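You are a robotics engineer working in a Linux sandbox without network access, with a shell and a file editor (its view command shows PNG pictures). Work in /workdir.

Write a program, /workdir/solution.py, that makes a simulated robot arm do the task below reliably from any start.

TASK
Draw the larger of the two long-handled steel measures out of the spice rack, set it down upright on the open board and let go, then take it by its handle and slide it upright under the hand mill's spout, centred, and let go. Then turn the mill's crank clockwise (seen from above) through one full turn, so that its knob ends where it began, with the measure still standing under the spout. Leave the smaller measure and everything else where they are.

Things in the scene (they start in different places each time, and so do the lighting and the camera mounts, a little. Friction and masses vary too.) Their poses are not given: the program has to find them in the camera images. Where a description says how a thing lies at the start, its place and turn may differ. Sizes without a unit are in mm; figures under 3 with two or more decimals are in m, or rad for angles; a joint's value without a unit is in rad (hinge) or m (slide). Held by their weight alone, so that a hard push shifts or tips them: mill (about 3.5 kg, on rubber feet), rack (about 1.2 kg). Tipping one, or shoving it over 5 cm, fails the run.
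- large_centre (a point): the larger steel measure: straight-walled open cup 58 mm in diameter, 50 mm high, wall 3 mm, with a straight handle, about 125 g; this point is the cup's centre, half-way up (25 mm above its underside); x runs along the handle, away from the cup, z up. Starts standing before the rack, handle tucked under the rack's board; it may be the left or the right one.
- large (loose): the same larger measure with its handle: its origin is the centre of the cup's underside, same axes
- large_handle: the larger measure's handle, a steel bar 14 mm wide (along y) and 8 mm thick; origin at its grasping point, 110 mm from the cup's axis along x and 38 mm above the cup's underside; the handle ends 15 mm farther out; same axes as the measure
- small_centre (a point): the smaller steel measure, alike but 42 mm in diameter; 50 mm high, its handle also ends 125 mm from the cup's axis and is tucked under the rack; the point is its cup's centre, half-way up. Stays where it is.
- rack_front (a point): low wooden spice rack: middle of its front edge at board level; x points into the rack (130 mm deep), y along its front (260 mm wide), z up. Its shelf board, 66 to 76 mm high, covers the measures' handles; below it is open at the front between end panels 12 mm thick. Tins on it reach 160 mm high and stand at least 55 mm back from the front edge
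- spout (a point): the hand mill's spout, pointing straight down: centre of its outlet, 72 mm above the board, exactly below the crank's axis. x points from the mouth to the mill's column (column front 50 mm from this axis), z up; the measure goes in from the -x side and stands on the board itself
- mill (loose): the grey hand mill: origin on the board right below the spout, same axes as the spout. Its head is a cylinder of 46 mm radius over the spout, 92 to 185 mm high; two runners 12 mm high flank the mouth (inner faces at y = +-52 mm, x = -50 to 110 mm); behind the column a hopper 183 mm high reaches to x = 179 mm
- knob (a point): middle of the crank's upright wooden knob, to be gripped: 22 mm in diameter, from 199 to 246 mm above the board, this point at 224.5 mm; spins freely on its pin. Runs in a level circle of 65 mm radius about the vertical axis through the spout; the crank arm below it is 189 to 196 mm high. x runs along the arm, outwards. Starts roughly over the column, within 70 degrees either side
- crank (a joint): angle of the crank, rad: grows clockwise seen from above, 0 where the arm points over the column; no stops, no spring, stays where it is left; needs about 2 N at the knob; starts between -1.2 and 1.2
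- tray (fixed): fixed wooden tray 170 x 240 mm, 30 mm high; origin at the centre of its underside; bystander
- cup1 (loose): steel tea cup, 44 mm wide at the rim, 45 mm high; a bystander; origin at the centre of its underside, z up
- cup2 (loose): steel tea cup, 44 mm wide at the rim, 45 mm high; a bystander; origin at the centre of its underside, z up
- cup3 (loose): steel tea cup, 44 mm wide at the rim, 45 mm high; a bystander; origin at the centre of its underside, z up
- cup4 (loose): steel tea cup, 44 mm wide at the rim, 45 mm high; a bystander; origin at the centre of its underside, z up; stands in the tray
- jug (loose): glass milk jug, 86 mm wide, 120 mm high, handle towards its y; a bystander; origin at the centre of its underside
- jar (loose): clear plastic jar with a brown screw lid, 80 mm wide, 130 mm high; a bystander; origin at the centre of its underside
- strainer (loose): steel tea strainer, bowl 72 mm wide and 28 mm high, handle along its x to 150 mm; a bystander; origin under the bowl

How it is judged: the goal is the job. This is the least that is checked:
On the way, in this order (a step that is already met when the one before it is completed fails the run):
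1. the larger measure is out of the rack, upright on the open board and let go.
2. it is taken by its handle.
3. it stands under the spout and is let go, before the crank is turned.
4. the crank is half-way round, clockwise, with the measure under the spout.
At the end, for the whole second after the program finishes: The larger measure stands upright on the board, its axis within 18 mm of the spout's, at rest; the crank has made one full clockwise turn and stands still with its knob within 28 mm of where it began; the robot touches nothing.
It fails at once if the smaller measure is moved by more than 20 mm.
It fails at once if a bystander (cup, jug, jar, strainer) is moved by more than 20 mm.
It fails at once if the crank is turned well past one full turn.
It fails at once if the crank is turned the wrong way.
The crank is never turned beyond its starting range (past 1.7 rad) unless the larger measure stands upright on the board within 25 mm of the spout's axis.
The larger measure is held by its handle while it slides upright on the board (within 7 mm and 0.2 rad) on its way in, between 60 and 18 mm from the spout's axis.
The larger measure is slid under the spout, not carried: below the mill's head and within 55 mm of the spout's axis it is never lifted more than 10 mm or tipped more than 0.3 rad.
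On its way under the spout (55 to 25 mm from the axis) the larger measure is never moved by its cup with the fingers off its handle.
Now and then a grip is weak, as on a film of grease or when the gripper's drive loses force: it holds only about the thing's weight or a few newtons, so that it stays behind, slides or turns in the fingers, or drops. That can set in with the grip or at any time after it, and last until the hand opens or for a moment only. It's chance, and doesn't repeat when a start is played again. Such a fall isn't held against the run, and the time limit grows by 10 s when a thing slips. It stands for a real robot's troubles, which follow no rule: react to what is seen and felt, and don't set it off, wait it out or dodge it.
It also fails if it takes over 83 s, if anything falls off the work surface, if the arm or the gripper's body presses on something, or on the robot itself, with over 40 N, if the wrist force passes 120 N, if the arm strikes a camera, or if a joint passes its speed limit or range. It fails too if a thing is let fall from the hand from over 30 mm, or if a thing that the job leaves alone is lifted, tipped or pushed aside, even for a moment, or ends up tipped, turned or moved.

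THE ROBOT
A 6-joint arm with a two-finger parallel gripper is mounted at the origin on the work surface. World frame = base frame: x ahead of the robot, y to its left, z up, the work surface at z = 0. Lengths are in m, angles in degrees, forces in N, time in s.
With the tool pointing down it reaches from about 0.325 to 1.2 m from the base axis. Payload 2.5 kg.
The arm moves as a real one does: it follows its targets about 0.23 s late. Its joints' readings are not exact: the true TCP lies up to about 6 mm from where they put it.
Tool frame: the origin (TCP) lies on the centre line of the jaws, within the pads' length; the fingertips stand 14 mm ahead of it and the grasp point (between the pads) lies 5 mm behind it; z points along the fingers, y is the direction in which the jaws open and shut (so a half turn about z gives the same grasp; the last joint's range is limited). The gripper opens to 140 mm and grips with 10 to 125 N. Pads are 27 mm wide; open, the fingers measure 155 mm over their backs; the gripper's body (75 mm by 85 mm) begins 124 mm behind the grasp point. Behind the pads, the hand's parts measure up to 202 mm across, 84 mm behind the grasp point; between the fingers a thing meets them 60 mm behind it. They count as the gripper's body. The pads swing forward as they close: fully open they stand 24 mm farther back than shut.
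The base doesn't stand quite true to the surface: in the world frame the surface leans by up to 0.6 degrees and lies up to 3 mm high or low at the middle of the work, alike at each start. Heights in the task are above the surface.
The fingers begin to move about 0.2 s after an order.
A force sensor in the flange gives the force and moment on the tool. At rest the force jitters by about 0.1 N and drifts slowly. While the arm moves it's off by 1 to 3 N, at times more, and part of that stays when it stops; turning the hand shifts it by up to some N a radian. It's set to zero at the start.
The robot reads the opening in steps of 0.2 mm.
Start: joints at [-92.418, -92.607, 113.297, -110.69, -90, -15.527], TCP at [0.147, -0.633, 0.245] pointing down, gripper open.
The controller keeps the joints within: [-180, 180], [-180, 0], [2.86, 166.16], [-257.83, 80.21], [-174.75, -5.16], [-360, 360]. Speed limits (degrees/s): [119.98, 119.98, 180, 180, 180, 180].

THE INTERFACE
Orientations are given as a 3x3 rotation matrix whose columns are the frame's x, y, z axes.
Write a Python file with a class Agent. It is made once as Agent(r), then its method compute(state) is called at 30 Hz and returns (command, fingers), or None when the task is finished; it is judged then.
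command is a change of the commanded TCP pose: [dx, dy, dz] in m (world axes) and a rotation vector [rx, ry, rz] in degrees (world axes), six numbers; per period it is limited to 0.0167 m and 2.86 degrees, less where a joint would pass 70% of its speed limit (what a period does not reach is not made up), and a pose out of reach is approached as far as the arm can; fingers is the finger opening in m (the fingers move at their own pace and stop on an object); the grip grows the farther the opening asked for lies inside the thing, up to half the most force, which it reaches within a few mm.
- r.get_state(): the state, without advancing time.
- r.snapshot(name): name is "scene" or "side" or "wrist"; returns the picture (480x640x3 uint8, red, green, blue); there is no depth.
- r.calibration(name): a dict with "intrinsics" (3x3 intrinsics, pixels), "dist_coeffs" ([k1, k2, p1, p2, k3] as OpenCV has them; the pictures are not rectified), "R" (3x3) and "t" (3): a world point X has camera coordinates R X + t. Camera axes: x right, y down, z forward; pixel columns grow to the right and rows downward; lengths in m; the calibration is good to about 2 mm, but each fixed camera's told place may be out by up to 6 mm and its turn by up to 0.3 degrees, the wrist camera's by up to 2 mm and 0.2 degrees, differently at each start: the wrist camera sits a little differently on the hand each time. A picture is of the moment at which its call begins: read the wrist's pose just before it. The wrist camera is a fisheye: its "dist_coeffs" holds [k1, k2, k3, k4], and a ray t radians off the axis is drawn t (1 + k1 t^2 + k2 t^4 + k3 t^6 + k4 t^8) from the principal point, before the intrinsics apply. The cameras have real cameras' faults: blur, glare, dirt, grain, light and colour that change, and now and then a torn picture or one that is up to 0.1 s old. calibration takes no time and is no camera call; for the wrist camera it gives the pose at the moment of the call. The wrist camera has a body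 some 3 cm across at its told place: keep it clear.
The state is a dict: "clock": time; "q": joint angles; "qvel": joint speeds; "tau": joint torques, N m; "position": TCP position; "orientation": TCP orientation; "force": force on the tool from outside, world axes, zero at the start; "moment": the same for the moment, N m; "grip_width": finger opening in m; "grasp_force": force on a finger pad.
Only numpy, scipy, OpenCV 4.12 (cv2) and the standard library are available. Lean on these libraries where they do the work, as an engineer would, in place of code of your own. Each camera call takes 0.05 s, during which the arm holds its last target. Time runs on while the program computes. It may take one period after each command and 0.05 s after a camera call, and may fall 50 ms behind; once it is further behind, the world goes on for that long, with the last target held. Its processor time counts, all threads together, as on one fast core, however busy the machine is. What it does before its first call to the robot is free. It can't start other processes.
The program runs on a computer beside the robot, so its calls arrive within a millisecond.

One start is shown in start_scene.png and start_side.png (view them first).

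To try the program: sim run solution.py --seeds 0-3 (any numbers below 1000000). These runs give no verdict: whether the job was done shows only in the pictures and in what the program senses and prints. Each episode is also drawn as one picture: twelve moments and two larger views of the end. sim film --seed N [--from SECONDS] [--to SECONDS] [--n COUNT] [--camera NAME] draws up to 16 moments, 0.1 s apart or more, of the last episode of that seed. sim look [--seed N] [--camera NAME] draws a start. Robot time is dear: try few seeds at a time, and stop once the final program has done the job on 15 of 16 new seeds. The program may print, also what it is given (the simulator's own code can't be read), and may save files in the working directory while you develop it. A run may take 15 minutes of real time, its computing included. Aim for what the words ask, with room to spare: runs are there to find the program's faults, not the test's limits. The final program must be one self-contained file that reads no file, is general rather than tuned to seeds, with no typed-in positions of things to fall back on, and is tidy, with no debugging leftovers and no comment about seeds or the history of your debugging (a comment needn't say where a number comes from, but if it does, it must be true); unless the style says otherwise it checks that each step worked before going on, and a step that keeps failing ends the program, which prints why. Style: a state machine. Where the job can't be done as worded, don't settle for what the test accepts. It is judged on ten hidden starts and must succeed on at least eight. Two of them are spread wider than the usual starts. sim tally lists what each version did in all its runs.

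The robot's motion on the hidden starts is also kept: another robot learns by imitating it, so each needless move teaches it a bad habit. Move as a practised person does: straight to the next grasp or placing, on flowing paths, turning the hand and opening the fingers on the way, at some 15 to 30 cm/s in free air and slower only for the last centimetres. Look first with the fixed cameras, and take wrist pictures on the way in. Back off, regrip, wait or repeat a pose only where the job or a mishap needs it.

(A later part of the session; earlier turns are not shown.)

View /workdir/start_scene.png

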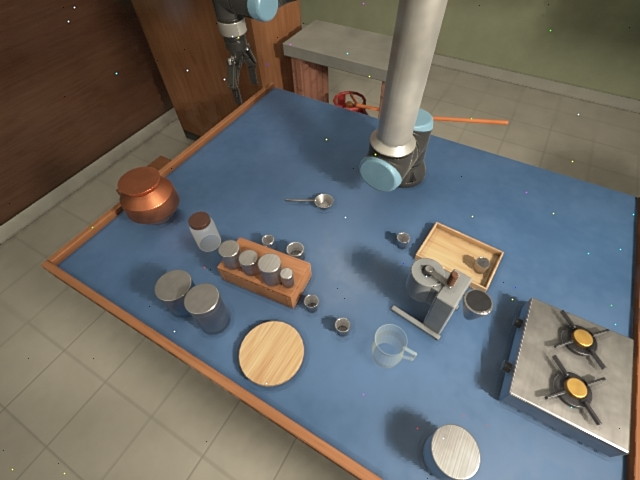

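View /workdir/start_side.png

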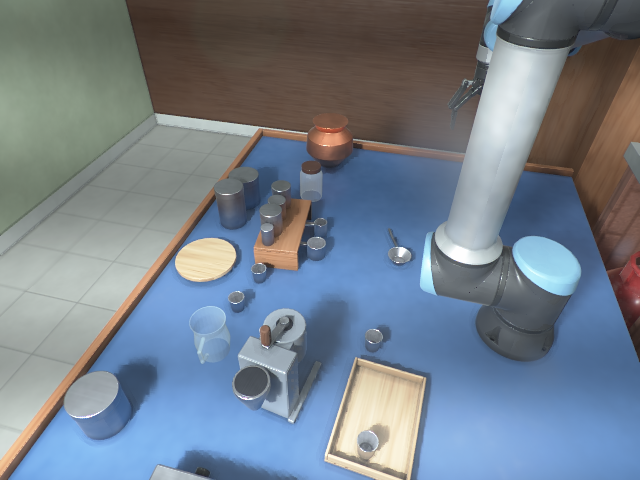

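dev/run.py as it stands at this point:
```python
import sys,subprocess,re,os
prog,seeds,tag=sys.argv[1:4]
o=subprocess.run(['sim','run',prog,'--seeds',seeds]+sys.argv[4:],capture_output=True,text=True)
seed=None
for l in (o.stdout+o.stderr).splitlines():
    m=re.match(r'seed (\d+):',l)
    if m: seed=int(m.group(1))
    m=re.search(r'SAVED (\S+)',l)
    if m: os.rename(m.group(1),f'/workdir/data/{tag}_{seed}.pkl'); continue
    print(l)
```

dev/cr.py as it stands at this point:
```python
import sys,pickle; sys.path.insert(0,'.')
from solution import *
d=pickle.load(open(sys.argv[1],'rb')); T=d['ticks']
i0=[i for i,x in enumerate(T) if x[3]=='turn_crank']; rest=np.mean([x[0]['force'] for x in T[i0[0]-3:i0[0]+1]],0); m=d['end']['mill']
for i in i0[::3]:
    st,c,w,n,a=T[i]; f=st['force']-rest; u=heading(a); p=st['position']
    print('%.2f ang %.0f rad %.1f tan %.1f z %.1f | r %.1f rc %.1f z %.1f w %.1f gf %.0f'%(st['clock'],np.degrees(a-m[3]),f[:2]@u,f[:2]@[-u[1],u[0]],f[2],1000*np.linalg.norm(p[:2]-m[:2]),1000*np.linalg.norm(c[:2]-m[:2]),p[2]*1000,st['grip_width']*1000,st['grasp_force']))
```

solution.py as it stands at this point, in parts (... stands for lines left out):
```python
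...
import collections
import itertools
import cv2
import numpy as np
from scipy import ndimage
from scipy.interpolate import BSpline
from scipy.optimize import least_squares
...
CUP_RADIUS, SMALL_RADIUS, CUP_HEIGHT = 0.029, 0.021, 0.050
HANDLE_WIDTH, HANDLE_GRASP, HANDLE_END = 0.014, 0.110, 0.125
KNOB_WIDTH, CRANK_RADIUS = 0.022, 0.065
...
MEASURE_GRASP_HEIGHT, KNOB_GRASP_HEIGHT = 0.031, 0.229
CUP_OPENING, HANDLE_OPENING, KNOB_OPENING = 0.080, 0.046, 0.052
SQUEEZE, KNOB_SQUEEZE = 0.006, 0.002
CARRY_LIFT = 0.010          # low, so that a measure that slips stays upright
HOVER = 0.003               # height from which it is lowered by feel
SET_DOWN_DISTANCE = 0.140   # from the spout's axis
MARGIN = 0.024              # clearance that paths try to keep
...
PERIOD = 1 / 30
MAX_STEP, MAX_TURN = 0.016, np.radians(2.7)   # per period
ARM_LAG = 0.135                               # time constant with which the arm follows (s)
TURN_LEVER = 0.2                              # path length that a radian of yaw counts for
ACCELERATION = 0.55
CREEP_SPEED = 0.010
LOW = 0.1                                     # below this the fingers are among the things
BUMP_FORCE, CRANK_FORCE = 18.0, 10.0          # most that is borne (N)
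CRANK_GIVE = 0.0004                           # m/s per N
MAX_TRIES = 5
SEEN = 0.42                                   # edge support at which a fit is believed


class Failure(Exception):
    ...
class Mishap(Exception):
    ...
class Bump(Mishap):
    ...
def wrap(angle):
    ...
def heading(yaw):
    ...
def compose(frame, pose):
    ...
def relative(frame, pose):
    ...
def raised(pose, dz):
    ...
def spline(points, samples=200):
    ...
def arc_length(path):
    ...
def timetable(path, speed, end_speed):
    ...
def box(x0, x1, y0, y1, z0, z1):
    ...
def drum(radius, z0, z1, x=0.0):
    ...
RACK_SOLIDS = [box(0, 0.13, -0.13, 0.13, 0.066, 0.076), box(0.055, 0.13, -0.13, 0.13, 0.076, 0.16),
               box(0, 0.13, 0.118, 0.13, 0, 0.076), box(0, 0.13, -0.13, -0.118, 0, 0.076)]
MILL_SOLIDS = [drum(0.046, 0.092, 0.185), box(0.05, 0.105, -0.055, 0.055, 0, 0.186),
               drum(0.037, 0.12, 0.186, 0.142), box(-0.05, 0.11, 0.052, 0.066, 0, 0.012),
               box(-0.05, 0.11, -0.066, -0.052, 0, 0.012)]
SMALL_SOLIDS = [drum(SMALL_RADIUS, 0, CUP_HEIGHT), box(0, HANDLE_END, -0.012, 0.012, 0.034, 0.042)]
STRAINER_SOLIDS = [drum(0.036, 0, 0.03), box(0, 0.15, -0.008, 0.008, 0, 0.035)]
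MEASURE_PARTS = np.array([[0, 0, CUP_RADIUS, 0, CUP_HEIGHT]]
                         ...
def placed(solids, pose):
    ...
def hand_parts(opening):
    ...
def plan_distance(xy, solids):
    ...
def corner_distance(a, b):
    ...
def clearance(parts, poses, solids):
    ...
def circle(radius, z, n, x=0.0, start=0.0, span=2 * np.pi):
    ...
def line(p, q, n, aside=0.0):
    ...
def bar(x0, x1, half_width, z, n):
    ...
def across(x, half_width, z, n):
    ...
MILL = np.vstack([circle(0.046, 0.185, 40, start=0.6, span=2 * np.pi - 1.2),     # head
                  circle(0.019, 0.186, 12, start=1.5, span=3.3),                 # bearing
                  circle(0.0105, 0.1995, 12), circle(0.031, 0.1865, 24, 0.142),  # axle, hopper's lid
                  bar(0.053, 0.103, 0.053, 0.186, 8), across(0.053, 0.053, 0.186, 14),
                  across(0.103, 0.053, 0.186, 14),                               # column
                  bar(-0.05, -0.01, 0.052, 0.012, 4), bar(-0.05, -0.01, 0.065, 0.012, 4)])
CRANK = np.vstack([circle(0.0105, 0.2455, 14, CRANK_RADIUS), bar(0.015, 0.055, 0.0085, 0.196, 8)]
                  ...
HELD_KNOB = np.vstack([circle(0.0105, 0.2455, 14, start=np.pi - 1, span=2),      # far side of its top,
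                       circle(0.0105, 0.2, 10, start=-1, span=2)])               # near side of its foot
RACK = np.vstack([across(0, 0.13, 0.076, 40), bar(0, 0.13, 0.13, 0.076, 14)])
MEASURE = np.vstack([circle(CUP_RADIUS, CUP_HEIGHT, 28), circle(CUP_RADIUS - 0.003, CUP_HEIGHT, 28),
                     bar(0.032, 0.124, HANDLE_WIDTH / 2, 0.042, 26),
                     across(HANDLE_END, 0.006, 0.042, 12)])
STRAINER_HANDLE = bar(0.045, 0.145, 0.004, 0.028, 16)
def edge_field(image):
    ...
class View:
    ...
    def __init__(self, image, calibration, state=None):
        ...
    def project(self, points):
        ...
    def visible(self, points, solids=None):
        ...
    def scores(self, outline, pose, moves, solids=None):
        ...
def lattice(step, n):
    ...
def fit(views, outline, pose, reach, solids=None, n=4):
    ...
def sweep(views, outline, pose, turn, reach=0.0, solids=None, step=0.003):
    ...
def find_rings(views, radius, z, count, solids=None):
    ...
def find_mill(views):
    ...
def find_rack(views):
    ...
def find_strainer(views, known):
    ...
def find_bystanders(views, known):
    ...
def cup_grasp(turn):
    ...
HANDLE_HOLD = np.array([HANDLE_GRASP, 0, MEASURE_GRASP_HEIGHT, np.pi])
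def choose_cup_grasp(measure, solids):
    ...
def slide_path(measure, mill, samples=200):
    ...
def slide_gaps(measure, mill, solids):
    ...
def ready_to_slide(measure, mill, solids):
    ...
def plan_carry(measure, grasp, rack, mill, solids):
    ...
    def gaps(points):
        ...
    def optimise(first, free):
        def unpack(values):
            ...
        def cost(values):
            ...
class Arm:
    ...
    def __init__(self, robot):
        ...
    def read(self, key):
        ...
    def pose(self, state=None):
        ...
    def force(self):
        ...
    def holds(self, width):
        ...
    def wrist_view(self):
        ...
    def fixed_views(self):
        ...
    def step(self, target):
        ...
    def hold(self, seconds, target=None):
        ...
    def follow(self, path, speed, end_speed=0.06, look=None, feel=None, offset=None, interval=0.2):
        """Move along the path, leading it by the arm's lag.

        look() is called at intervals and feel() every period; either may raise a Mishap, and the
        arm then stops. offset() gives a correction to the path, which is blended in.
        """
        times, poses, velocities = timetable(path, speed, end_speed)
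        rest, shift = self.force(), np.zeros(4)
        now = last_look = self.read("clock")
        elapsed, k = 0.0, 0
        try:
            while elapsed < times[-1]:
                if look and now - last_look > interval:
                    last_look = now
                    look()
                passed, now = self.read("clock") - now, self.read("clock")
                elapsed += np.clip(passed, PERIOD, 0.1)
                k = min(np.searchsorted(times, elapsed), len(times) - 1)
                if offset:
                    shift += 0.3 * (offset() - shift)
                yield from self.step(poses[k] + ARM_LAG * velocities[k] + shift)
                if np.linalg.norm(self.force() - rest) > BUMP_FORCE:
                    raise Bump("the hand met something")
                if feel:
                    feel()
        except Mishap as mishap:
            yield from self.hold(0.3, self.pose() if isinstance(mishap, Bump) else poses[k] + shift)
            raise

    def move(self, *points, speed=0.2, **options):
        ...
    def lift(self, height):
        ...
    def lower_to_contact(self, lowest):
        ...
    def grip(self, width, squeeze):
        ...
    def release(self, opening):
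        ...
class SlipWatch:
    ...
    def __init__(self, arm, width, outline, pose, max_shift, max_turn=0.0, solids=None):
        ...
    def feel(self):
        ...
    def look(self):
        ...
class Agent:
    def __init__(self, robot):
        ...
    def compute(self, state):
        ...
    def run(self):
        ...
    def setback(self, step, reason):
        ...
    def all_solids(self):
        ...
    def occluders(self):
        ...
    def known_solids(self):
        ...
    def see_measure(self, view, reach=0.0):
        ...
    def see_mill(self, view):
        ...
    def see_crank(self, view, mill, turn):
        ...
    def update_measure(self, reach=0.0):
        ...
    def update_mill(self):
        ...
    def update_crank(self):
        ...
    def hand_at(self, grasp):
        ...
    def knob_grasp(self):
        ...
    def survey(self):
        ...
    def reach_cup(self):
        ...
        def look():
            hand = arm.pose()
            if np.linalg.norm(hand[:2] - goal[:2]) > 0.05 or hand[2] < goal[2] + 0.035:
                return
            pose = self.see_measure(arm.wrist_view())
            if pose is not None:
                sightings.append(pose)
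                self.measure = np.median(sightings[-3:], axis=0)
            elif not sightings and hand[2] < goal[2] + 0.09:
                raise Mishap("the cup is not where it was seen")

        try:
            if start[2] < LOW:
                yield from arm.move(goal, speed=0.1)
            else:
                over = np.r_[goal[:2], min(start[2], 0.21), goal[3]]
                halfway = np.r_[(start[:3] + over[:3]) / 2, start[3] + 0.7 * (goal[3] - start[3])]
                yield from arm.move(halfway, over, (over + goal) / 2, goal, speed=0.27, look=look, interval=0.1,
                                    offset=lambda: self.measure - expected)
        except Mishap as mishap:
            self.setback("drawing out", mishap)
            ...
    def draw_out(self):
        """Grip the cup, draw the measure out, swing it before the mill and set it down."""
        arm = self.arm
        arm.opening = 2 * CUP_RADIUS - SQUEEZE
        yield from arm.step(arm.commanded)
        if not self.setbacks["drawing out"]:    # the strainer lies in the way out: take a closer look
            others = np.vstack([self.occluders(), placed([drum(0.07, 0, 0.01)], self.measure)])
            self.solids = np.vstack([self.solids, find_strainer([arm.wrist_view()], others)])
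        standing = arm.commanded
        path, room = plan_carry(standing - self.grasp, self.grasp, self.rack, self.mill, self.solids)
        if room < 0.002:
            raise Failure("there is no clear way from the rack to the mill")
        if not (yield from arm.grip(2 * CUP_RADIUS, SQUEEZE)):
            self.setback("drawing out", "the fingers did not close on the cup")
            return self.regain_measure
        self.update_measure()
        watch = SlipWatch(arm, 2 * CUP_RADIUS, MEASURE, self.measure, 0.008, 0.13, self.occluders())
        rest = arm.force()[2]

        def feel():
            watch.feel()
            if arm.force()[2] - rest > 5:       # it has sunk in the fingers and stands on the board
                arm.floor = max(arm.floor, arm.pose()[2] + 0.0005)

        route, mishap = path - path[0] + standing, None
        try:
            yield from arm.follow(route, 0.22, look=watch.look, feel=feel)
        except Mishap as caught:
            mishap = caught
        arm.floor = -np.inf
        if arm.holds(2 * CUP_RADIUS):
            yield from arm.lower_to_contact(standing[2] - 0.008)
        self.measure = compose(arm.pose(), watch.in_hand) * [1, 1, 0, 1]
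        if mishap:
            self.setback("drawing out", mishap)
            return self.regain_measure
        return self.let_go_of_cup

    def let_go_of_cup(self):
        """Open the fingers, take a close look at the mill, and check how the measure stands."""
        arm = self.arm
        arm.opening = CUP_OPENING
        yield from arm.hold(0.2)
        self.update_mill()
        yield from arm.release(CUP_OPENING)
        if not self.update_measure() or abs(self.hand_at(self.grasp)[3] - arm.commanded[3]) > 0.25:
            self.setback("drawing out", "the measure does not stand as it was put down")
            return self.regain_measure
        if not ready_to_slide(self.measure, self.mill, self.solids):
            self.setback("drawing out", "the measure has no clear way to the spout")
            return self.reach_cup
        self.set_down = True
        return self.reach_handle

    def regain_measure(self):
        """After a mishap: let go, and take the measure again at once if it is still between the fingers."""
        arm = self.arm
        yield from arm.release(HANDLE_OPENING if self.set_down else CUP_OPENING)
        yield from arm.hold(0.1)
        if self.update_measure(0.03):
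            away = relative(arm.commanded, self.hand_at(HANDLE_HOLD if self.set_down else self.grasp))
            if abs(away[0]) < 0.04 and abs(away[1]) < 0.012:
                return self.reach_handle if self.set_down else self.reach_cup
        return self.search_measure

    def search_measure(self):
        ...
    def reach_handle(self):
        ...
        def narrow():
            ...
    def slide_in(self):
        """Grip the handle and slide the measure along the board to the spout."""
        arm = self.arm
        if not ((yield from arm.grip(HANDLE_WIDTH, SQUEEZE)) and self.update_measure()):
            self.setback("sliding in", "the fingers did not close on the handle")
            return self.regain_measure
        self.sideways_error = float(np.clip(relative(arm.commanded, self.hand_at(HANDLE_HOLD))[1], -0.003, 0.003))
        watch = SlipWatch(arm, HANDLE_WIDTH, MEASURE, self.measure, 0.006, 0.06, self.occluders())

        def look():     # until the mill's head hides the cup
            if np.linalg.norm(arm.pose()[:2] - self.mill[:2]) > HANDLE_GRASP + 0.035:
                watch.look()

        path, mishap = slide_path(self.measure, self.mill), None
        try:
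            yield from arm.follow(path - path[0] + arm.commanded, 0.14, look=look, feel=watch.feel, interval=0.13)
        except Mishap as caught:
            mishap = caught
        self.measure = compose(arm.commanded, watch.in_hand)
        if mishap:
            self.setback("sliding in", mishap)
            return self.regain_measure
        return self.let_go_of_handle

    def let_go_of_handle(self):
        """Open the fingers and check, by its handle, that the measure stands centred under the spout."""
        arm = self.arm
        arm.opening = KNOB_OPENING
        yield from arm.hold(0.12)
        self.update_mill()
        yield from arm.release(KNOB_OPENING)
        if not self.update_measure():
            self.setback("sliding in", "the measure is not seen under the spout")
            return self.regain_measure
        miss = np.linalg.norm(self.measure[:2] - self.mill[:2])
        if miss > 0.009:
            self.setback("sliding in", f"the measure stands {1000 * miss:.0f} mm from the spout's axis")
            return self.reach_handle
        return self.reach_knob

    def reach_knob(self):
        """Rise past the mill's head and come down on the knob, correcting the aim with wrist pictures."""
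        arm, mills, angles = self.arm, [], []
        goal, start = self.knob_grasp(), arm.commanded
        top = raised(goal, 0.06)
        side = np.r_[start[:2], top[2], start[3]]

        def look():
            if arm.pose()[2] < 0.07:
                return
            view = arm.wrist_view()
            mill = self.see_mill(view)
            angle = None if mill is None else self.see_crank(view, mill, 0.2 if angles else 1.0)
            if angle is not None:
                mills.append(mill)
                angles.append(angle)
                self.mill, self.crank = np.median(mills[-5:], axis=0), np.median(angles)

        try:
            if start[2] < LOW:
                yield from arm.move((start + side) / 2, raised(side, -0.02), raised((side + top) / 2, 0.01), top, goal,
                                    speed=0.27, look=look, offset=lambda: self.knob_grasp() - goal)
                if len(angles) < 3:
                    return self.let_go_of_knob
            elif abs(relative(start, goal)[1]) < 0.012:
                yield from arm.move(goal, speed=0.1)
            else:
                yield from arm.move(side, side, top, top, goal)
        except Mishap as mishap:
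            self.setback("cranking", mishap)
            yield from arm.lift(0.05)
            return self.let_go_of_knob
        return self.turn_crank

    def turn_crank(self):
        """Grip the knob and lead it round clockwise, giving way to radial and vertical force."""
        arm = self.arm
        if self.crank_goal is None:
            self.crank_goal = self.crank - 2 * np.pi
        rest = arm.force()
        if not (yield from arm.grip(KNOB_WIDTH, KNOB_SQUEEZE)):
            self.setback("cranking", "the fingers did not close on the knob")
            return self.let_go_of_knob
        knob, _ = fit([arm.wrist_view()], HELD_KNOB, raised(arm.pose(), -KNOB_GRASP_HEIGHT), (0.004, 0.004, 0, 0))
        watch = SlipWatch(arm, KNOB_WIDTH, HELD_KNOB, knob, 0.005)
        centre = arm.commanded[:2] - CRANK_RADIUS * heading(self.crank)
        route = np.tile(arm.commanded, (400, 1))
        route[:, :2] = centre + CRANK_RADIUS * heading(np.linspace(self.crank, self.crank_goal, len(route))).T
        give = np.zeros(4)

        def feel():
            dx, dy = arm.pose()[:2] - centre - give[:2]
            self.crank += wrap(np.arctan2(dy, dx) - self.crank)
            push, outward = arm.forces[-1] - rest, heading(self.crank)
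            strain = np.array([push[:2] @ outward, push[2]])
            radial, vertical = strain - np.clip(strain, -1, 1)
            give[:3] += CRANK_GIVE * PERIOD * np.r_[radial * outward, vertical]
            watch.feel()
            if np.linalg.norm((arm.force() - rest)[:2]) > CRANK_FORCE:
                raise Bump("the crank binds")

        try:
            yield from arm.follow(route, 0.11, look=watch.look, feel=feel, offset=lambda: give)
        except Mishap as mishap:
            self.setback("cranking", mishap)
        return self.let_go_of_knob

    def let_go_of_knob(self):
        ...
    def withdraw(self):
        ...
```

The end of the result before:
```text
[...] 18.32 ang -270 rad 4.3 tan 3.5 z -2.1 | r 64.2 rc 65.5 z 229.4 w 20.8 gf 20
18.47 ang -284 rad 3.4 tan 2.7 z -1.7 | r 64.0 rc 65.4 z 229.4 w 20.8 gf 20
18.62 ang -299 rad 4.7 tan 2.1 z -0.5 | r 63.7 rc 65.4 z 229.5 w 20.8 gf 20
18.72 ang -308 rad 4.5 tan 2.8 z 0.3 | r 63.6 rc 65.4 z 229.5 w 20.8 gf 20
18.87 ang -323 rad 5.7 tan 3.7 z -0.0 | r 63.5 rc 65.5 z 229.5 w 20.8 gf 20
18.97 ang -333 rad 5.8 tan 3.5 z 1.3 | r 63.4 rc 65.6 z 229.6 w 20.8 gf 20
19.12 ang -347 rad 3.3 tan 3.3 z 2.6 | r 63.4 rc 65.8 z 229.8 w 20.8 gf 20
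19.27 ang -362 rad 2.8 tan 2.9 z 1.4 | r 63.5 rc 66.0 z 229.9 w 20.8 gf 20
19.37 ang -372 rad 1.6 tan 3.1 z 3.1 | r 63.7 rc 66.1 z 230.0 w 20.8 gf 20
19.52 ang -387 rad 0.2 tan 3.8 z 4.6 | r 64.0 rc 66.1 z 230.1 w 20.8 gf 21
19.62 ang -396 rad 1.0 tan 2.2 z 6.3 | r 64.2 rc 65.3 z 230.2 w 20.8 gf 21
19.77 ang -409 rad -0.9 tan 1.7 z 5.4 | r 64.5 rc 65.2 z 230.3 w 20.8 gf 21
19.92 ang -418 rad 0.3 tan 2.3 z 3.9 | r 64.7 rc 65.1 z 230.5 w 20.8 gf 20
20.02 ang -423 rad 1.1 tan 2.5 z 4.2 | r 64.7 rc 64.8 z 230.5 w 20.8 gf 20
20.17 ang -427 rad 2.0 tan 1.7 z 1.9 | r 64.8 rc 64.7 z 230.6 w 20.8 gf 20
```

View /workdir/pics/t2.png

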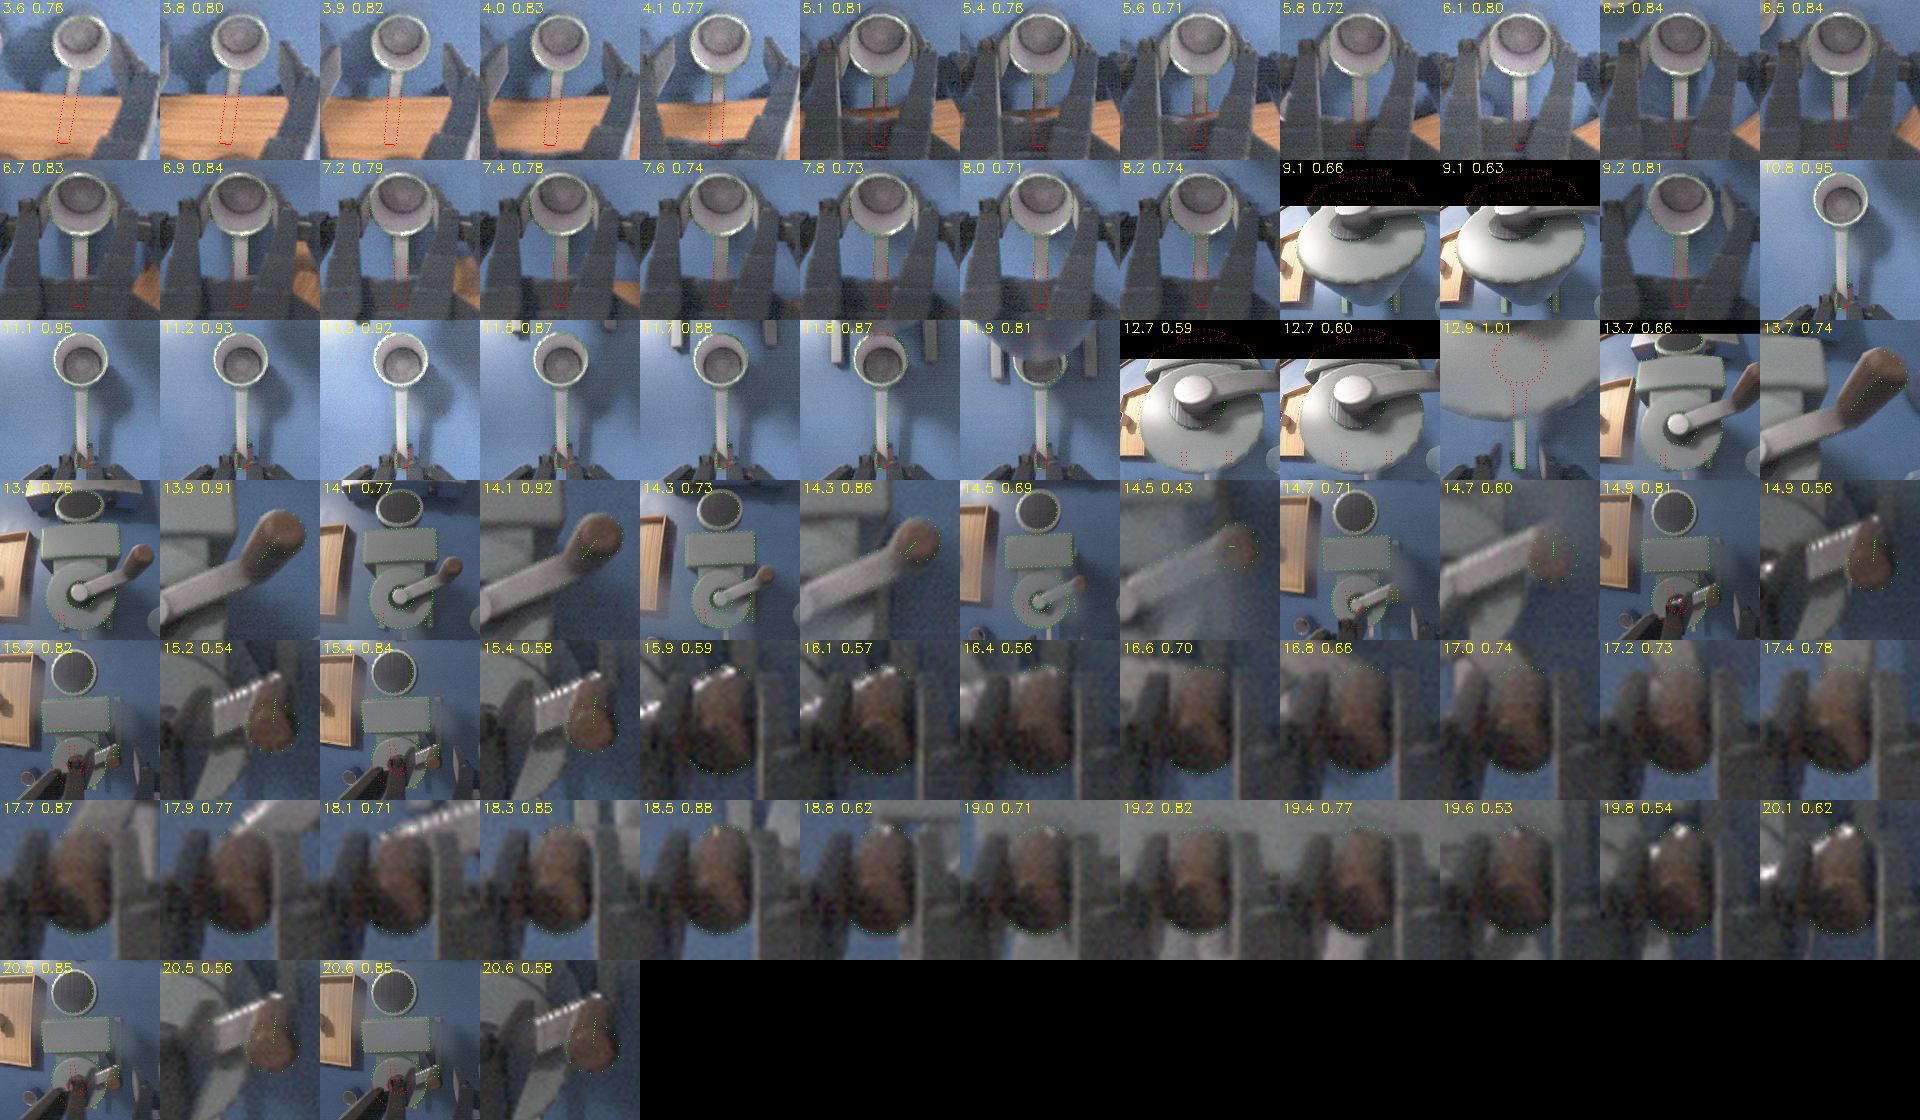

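```bash
cd /workdir; cat > dev/ed.py <<'E'
s=open('/workdir/solution.py').read()
def rep(a,b):
    global s
    assert s.count(a)==1,(s.count(a),a)
    s=s.replace(a,b)
def between(a,b,new):
    global s
    i=s.index(a); j=s.index(b,i) if b else len(s); s=s[:i]+new+s[j:]
def done(): open('/workdir/solution.py','w').write(s)
E
python3 - <<'E'
exec(open('dev/ed.py').read())
rep("        self.sideways_error = float(np.clip(relative(arm.commanded, self.hand_at(HANDLE_HOLD))[1], -0.003, 0.003))\n","")
rep("""0.008, 0.13, self.occluders())
""","""0.008, 0.13, self.occluders())
        self.sideways_error = np.clip(watch.start[1], -0.003, 0.003)      # the jaws have centred the cup
""")
between("        give = np.zeros(4)\n","        except Mishap as mishap:\n            self.setback(\"cranking\", mishap)\n        return","""        give = np.zeros(4)      # of the circle: its centre's x, y and z, and its radius

        def feel():
            dx, dy = arm.pose()[:2] - centre - give[:2]
            self.crank += wrap(np.arctan2(dy, dx) - self.crank)
            push, outward = arm.forces[-1] - rest, heading(self.crank)
            radial = push[:2] @ outward
            give[:] += CRANK_GIVE * PERIOD * np.r_[0.6 * radial * outward, push[2], radial]
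            watch.feel()
            if np.linalg.norm((arm.force() - rest)[:2]) > CRANK_FORCE:
                raise Bump("the crank binds")

        def offset():
            outward = (arm.commanded[:2] - centre) / CRANK_RADIUS
            return np.r_[give[:2] + give[3] * outward, give[2], 0]

        try:
            yield from arm.follow(route, 0.11, look=watch.look, feel=feel, offset=offset)
""")
rep("18.0, 10.0 ","18.0, 11.0 ")
done()
E
cat > dev/sum.py <<'E'
import sys,pickle; sys.path.insert(0,'.')
from solution import *
for f in sys.argv[1:]:
    d=pickle.load(open(f,'rb')); T=d['ticks']; out=f[5:-4]
    t0=None; seg=[]
    for name,g in itertools.groupby(range(len(T)),lambda i:T[i][3]):
        g=list(g)
        if name in('draw_out','slide_in','turn_crank','reach_handle','reach_knob'):
            rest=np.mean([x[0]['force'] for x in T[g[0]-3:g[0]+1]],0) if name!='reach_handle' else T[g[2]][0]['force']; F=np.array([T[i][0]['force']-rest for i in g])
            out+=' | %s xy%.0f z%.0f/%.0f'%(name.replace('reach_','r')[:5],np.linalg.norm(F[:,:2],axis=1).max(),F[:,2].min(),F[:,2].max())
            if name=='draw_out': out+=' dz%.1f'%(1000*(T[g[-1]][1][2]-T[g[0]][1][2]))
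            if name=='turn_crank':
                r=np.array([f[:2]@heading(T[i][4]) for f,i in zip(F,g)]); out+=' rad%.1f±%.1f'%(r.mean(),r.std())
    sc={}
    for i,n,p,s,_,_ in d['fits']: sc.setdefault(n,[]).append(s)
    print(out,'|',' '.join('%s %.2f/%.2f'%(n[:4],min(v),np.median(v)) for n,v in sc.items()))
E
python3 dev/mk.py; python3 dev/run.py dev/dbg.py 11-13 r3;  python3 dev/run.py dev/dbg.py 0 r3; python3 dev/sum.py data/r3_*; python3 dev/cr.py data/r3_11.pkl
```

```text
seed 11: ran (24.1 s, 1.2 s of it while the program computed)
  peaks (forces smoothed over 0.04 s; joint_speed as a share of its limit): {'wrist_N': 14.94, 'joint_speed': 0.32}
  printed:
    done: the measure is under the spout and the crank has made its turn
    reach_cup@0.0 draw_out@4.4 let_go_of_cup@9.4 reach_handle@9.6 slide_in@11.4 let_go_of_handle@13.6 reach_knob@13.9 turn_crank@16.5 let_go_of_knob@21.2 withdraw@21.6 None@22.6
    miss mm [-1.3 -1.9] turn deg 358.0 side -1.5
seed 12: ran (23.81 s, 1.16 s of it while the program computed)
  peaks (forces smoothed over 0.04 s; joint_speed as a share of its limit): {'wrist_N': 14.08, 'joint_speed': 0.36}
  printed:
    done: the measure is under the spout and the crank has made its turn
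    reach_cup@0.0 draw_out@4.8 let_go_of_cup@9.5 reach_handle@9.7 slide_in@11.1 let_go_of_handle@13.2 reach_knob@13.6 turn_crank@16.2 let_go_of_knob@21.0 withdraw@21.3 None@22.3
    miss mm [ 0.4 -3.1] turn deg 358.3 side 0.1
seed 13: ran (23.84 s, 1.19 s of it while the program computed)
  peaks (forces smoothed over 0.04 s; joint_speed as a share of its limit): {'wrist_N': 14.84, 'joint_speed': 0.35}
  printed:
    done: the measure is under the spout and the crank has made its turn
    reach_cup@0.0 draw_out@4.9 let_go_of_cup@9.9 reach_handle@10.1 slide_in@11.5 let_go_of_handle@13.4 reach_knob@13.8 turn_crank@16.3 let_go_of_knob@21.0 withdraw@21.3 None@22.3
    miss mm [-0.3 -3. ] turn deg 359.4 side -1.2
seed 11 drawn, picture: /workdir/pics/film_39_11.png
seed 12 drawn, picture: /workdir/pics/film_39_12.png
seed 13 drawn, picture: /workdir/pics/film_39_13.png
3 run
seed 0: ran (23.56 s, 1.07 s of it while the program computed)
  peaks (forces smoothed over 0.04 s; joint_speed as a share of its limit): {'wrist_N': 14.94, 'joint_speed': 0.37}
  printed:
    done: the measure is under the spout and the crank has made its turn
    reach_cup@0.0 draw_out@4.7 let_go_of_cup@9.2 reach_handle@9.4 slide_in@10.8 let_go_of_handle@13.0 reach_knob@13.4 turn_crank@16.0 let_go_of_knob@20.7 withdraw@21.0 None@22.0
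    miss mm [-0.4 -3.5] turn deg 360.8 side -0.5
seed 0 drawn, picture: /workdir/pics/film_40_0.png
1 run
r3_0 | draw_ xy21 z-2/15 dz0.2 | rhand xy2 z-1/1 | slide xy2 z-1/1 | rknob xy3 z-2/2 | turn_ xy10 z-6/9 rad-0.9±5.2 | MEAS 0.86/1.00 MILL 0.43/0.80 CRAN 0.47/0.77 HELD 0.55/0.79
r3_11 | draw_ xy6 z-3/12 dz-0.2 | rhand xy3 z-2/0 | slide xy2 z-1/3 | rknob xy3 z-2/3 | turn_ xy7 z-6/6 rad0.5±2.2 | MEAS 0.83/1.02 MILL 0.65/0.92 CRAN 0.84/0.92 HELD 0.55/0.65
r3_12 | draw_ xy5 z-3/12 dz0.8 | rhand xy2 z-1/1 | slide xy3 z-0/2 | rknob xy4 z-2/2 | turn_ xy7 z-6/6 rad0.8±2.8 | MEAS 1.00/1.09 MILL 0.85/1.00 CRAN 0.74/0.90 HELD 0.75/0.92
r3_13 | draw_ xy9 z-3/8 dz2.3 | rhand xy2 z-2/1 | slide xy2 z-1/3 | rknob xy3 z-2/3 | turn_ xy11 z-6/7 rad0.6±3.6 | MEAS 0.95/1.13 MILL 0.43/1.02 CRAN 0.56/1.04 HELD 0.56/0.85
16.52 ang 50 rad -0.1 tan 0.2 z 0.2 | r 67.4 rc 67.0 z 229.1 w 51.9 gf 0
16.62 ang 50 rad 0.4 tan 0.2 z -0.0 | r 67.2 rc 67.0 z 228.7 w 51.9 gf 0
16.72 ang 50 rad 0.2 tan 0.3 z 0.4 | r 67.1 rc 67.0 z 228.7 w 51.9 gf 0
16.82 ang 50 rad 0.0 tan 0.2 z -0.1 | r 67.0 rc 67.0 z 228.8 w 29.7 gf 0
16.92 ang 50 rad -1.2 tan 0.4 z 0.9 | r 66.8 rc 67.0 z 228.9 w 20.8 gf 20
17.07 ang 50 rad -1.3 tan 0.4 z 0.9 | r 66.8 rc 67.0 z 229.0 w 20.8 gf 20
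17.17 ang 50 rad -1.8 tan 3.1 z 2.5 | r 66.8 rc 67.3 z 228.9 w 20.8 gf 20
17.32 ang 44 rad -0.1 tan 2.7 z 1.6 | r 66.6 rc 67.8 z 228.9 w 20.8 gf 20
17.42 ang 37 rad 0.4 tan 2.8 z 2.3 | r 66.3 rc 67.5 z 229.0 w 20.8 gf 20
17.57 ang 23 rad 0.3 tan 2.7 z 2.9 | r 65.9 rc 67.0 z 229.1 w 20.8 gf 20
17.67 ang 13 rad -1.4 tan 2.9 z 2.5 | r 65.5 rc 66.5 z 229.2 w 20.8 gf 20
17.82 ang -2 rad -2.5 tan 2.2 z 5.9 | r 65.1 rc 66.1 z 229.4 w 20.8 gf 20
17.97 ang -17 rad -3.7 tan 2.5 z 4.9 | r 64.6 rc 65.4 z 229.5 w 20.8 gf 20
18.07 ang -26 rad -3.1 tan 2.7 z 5.3 | r 64.3 rc 64.9 z 229.7 w 20.8 gf 20
18.22 ang -41 rad -2.1 tan 4.1 z 3.9 | r 63.7 rc 64.4 z 229.8 w 20.8 gf 20
18.32 ang -50 rad -0.1 tan 3.0 z 2.8 | r 63.3 rc 64.0 z 229.9 w 20.8 gf 20
18.47 ang -65 rad 1.8 tan 3.3 z -0.3 | r 63.0 rc 64.0 z 230.1 w 20.8 gf 20
18.62 ang -80 rad 3.8 tan 2.6 z -2.5 | r 62.7 rc 64.1 z 230.2 w 20.8 gf 20
18.72 ang -89 rad 5.4 tan 3.5 z -3.4 | r 62.7 rc 64.4 z 230.3 w 20.8 gf 20
18.87 ang -104 rad 5.9 tan 3.5 z -3.3 | r 62.9 rc 64.9 z 230.3 w 20.8 gf 20
18.97 ang -114 rad 3.8 tan 2.9 z -3.9 | r 63.0 rc 65.4 z 230.2 w 20.8 gf 20
19.12 ang -128 rad 2.2 tan 2.9 z -5.0 | r 63.5 rc 65.9 z 230.0 w 20.8 gf 20
19.27 ang -143 rad 2.5 tan 1.7 z -4.6 | r 64.1 rc 66.4 z 229.9 w 20.8 gf 20
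19.37 ang -152 rad 2.7 tan 2.5 z -5.0 | r 64.4 rc 66.8 z 229.8 w 20.8 gf 20
19.52 ang -167 rad 1.4 tan 2.8 z -4.4 | r 65.0 rc 67.4 z 229.6 w 20.8 gf 20
19.62 ang -177 rad 2.2 tan 2.9 z -3.9 | r 65.2 rc 67.8 z 229.4 w 20.8 gf 20
19.77 ang -191 rad 0.6 tan 4.0 z -3.2 | r 65.7 rc 68.2 z 229.3 w 20.8 gf 20
19.92 ang -206 rad 1.6 tan 2.5 z -1.0 | r 66.1 rc 68.5 z 229.1 w 20.8 gf 20
20.02 ang -215 rad 2.2 tan 2.8 z -0.8 | r 66.3 rc 68.8 z 229.0 w 20.8 gf 20
20.17 ang -229 rad 1.3 tan 3.5 z 0.0 | r 66.7 rc 69.0 z 228.8 w 20.8 gf 20
20.27 ang -239 rad 2.5 tan 2.7 z 2.6 | r 66.7 rc 69.2 z 228.8 w 20.8 gf 20
20.42 ang -253 rad 0.4 tan 3.9 z 0.5 | r 67.0 rc 69.2 z 228.7 w 20.8 gf 20
20.57 ang -268 rad -0.0 tan 2.0 z 0.2 | r 67.1 rc 69.1 z 228.7 w 20.8 gf 20
20.67 ang -277 rad 0.5 tan 3.1 z -0.0 | r 67.1 rc 68.4 z 228.7 w 20.8 gf 20
20.82 ang -290 rad -0.7 tan 2.8 z -0.2 | r 67.1 rc 67.9 z 228.8 w 20.8 gf 20
20.92 ang -296 rad -1.2 tan 2.7 z -0.1 | r 67.1 rc 67.5 z 228.8 w 20.8 gf 20
21.07 ang -304 rad -1.6 tan 2.9 z 1.3 | r 67.0 rc 67.2 z 228.8 w 20.8 gf 20
21.22 ang -309 rad -2.1 tan 1.6 z 2.4 | r 66.9 rc 67.1 z 228.9 w 20.8 gf 20
```

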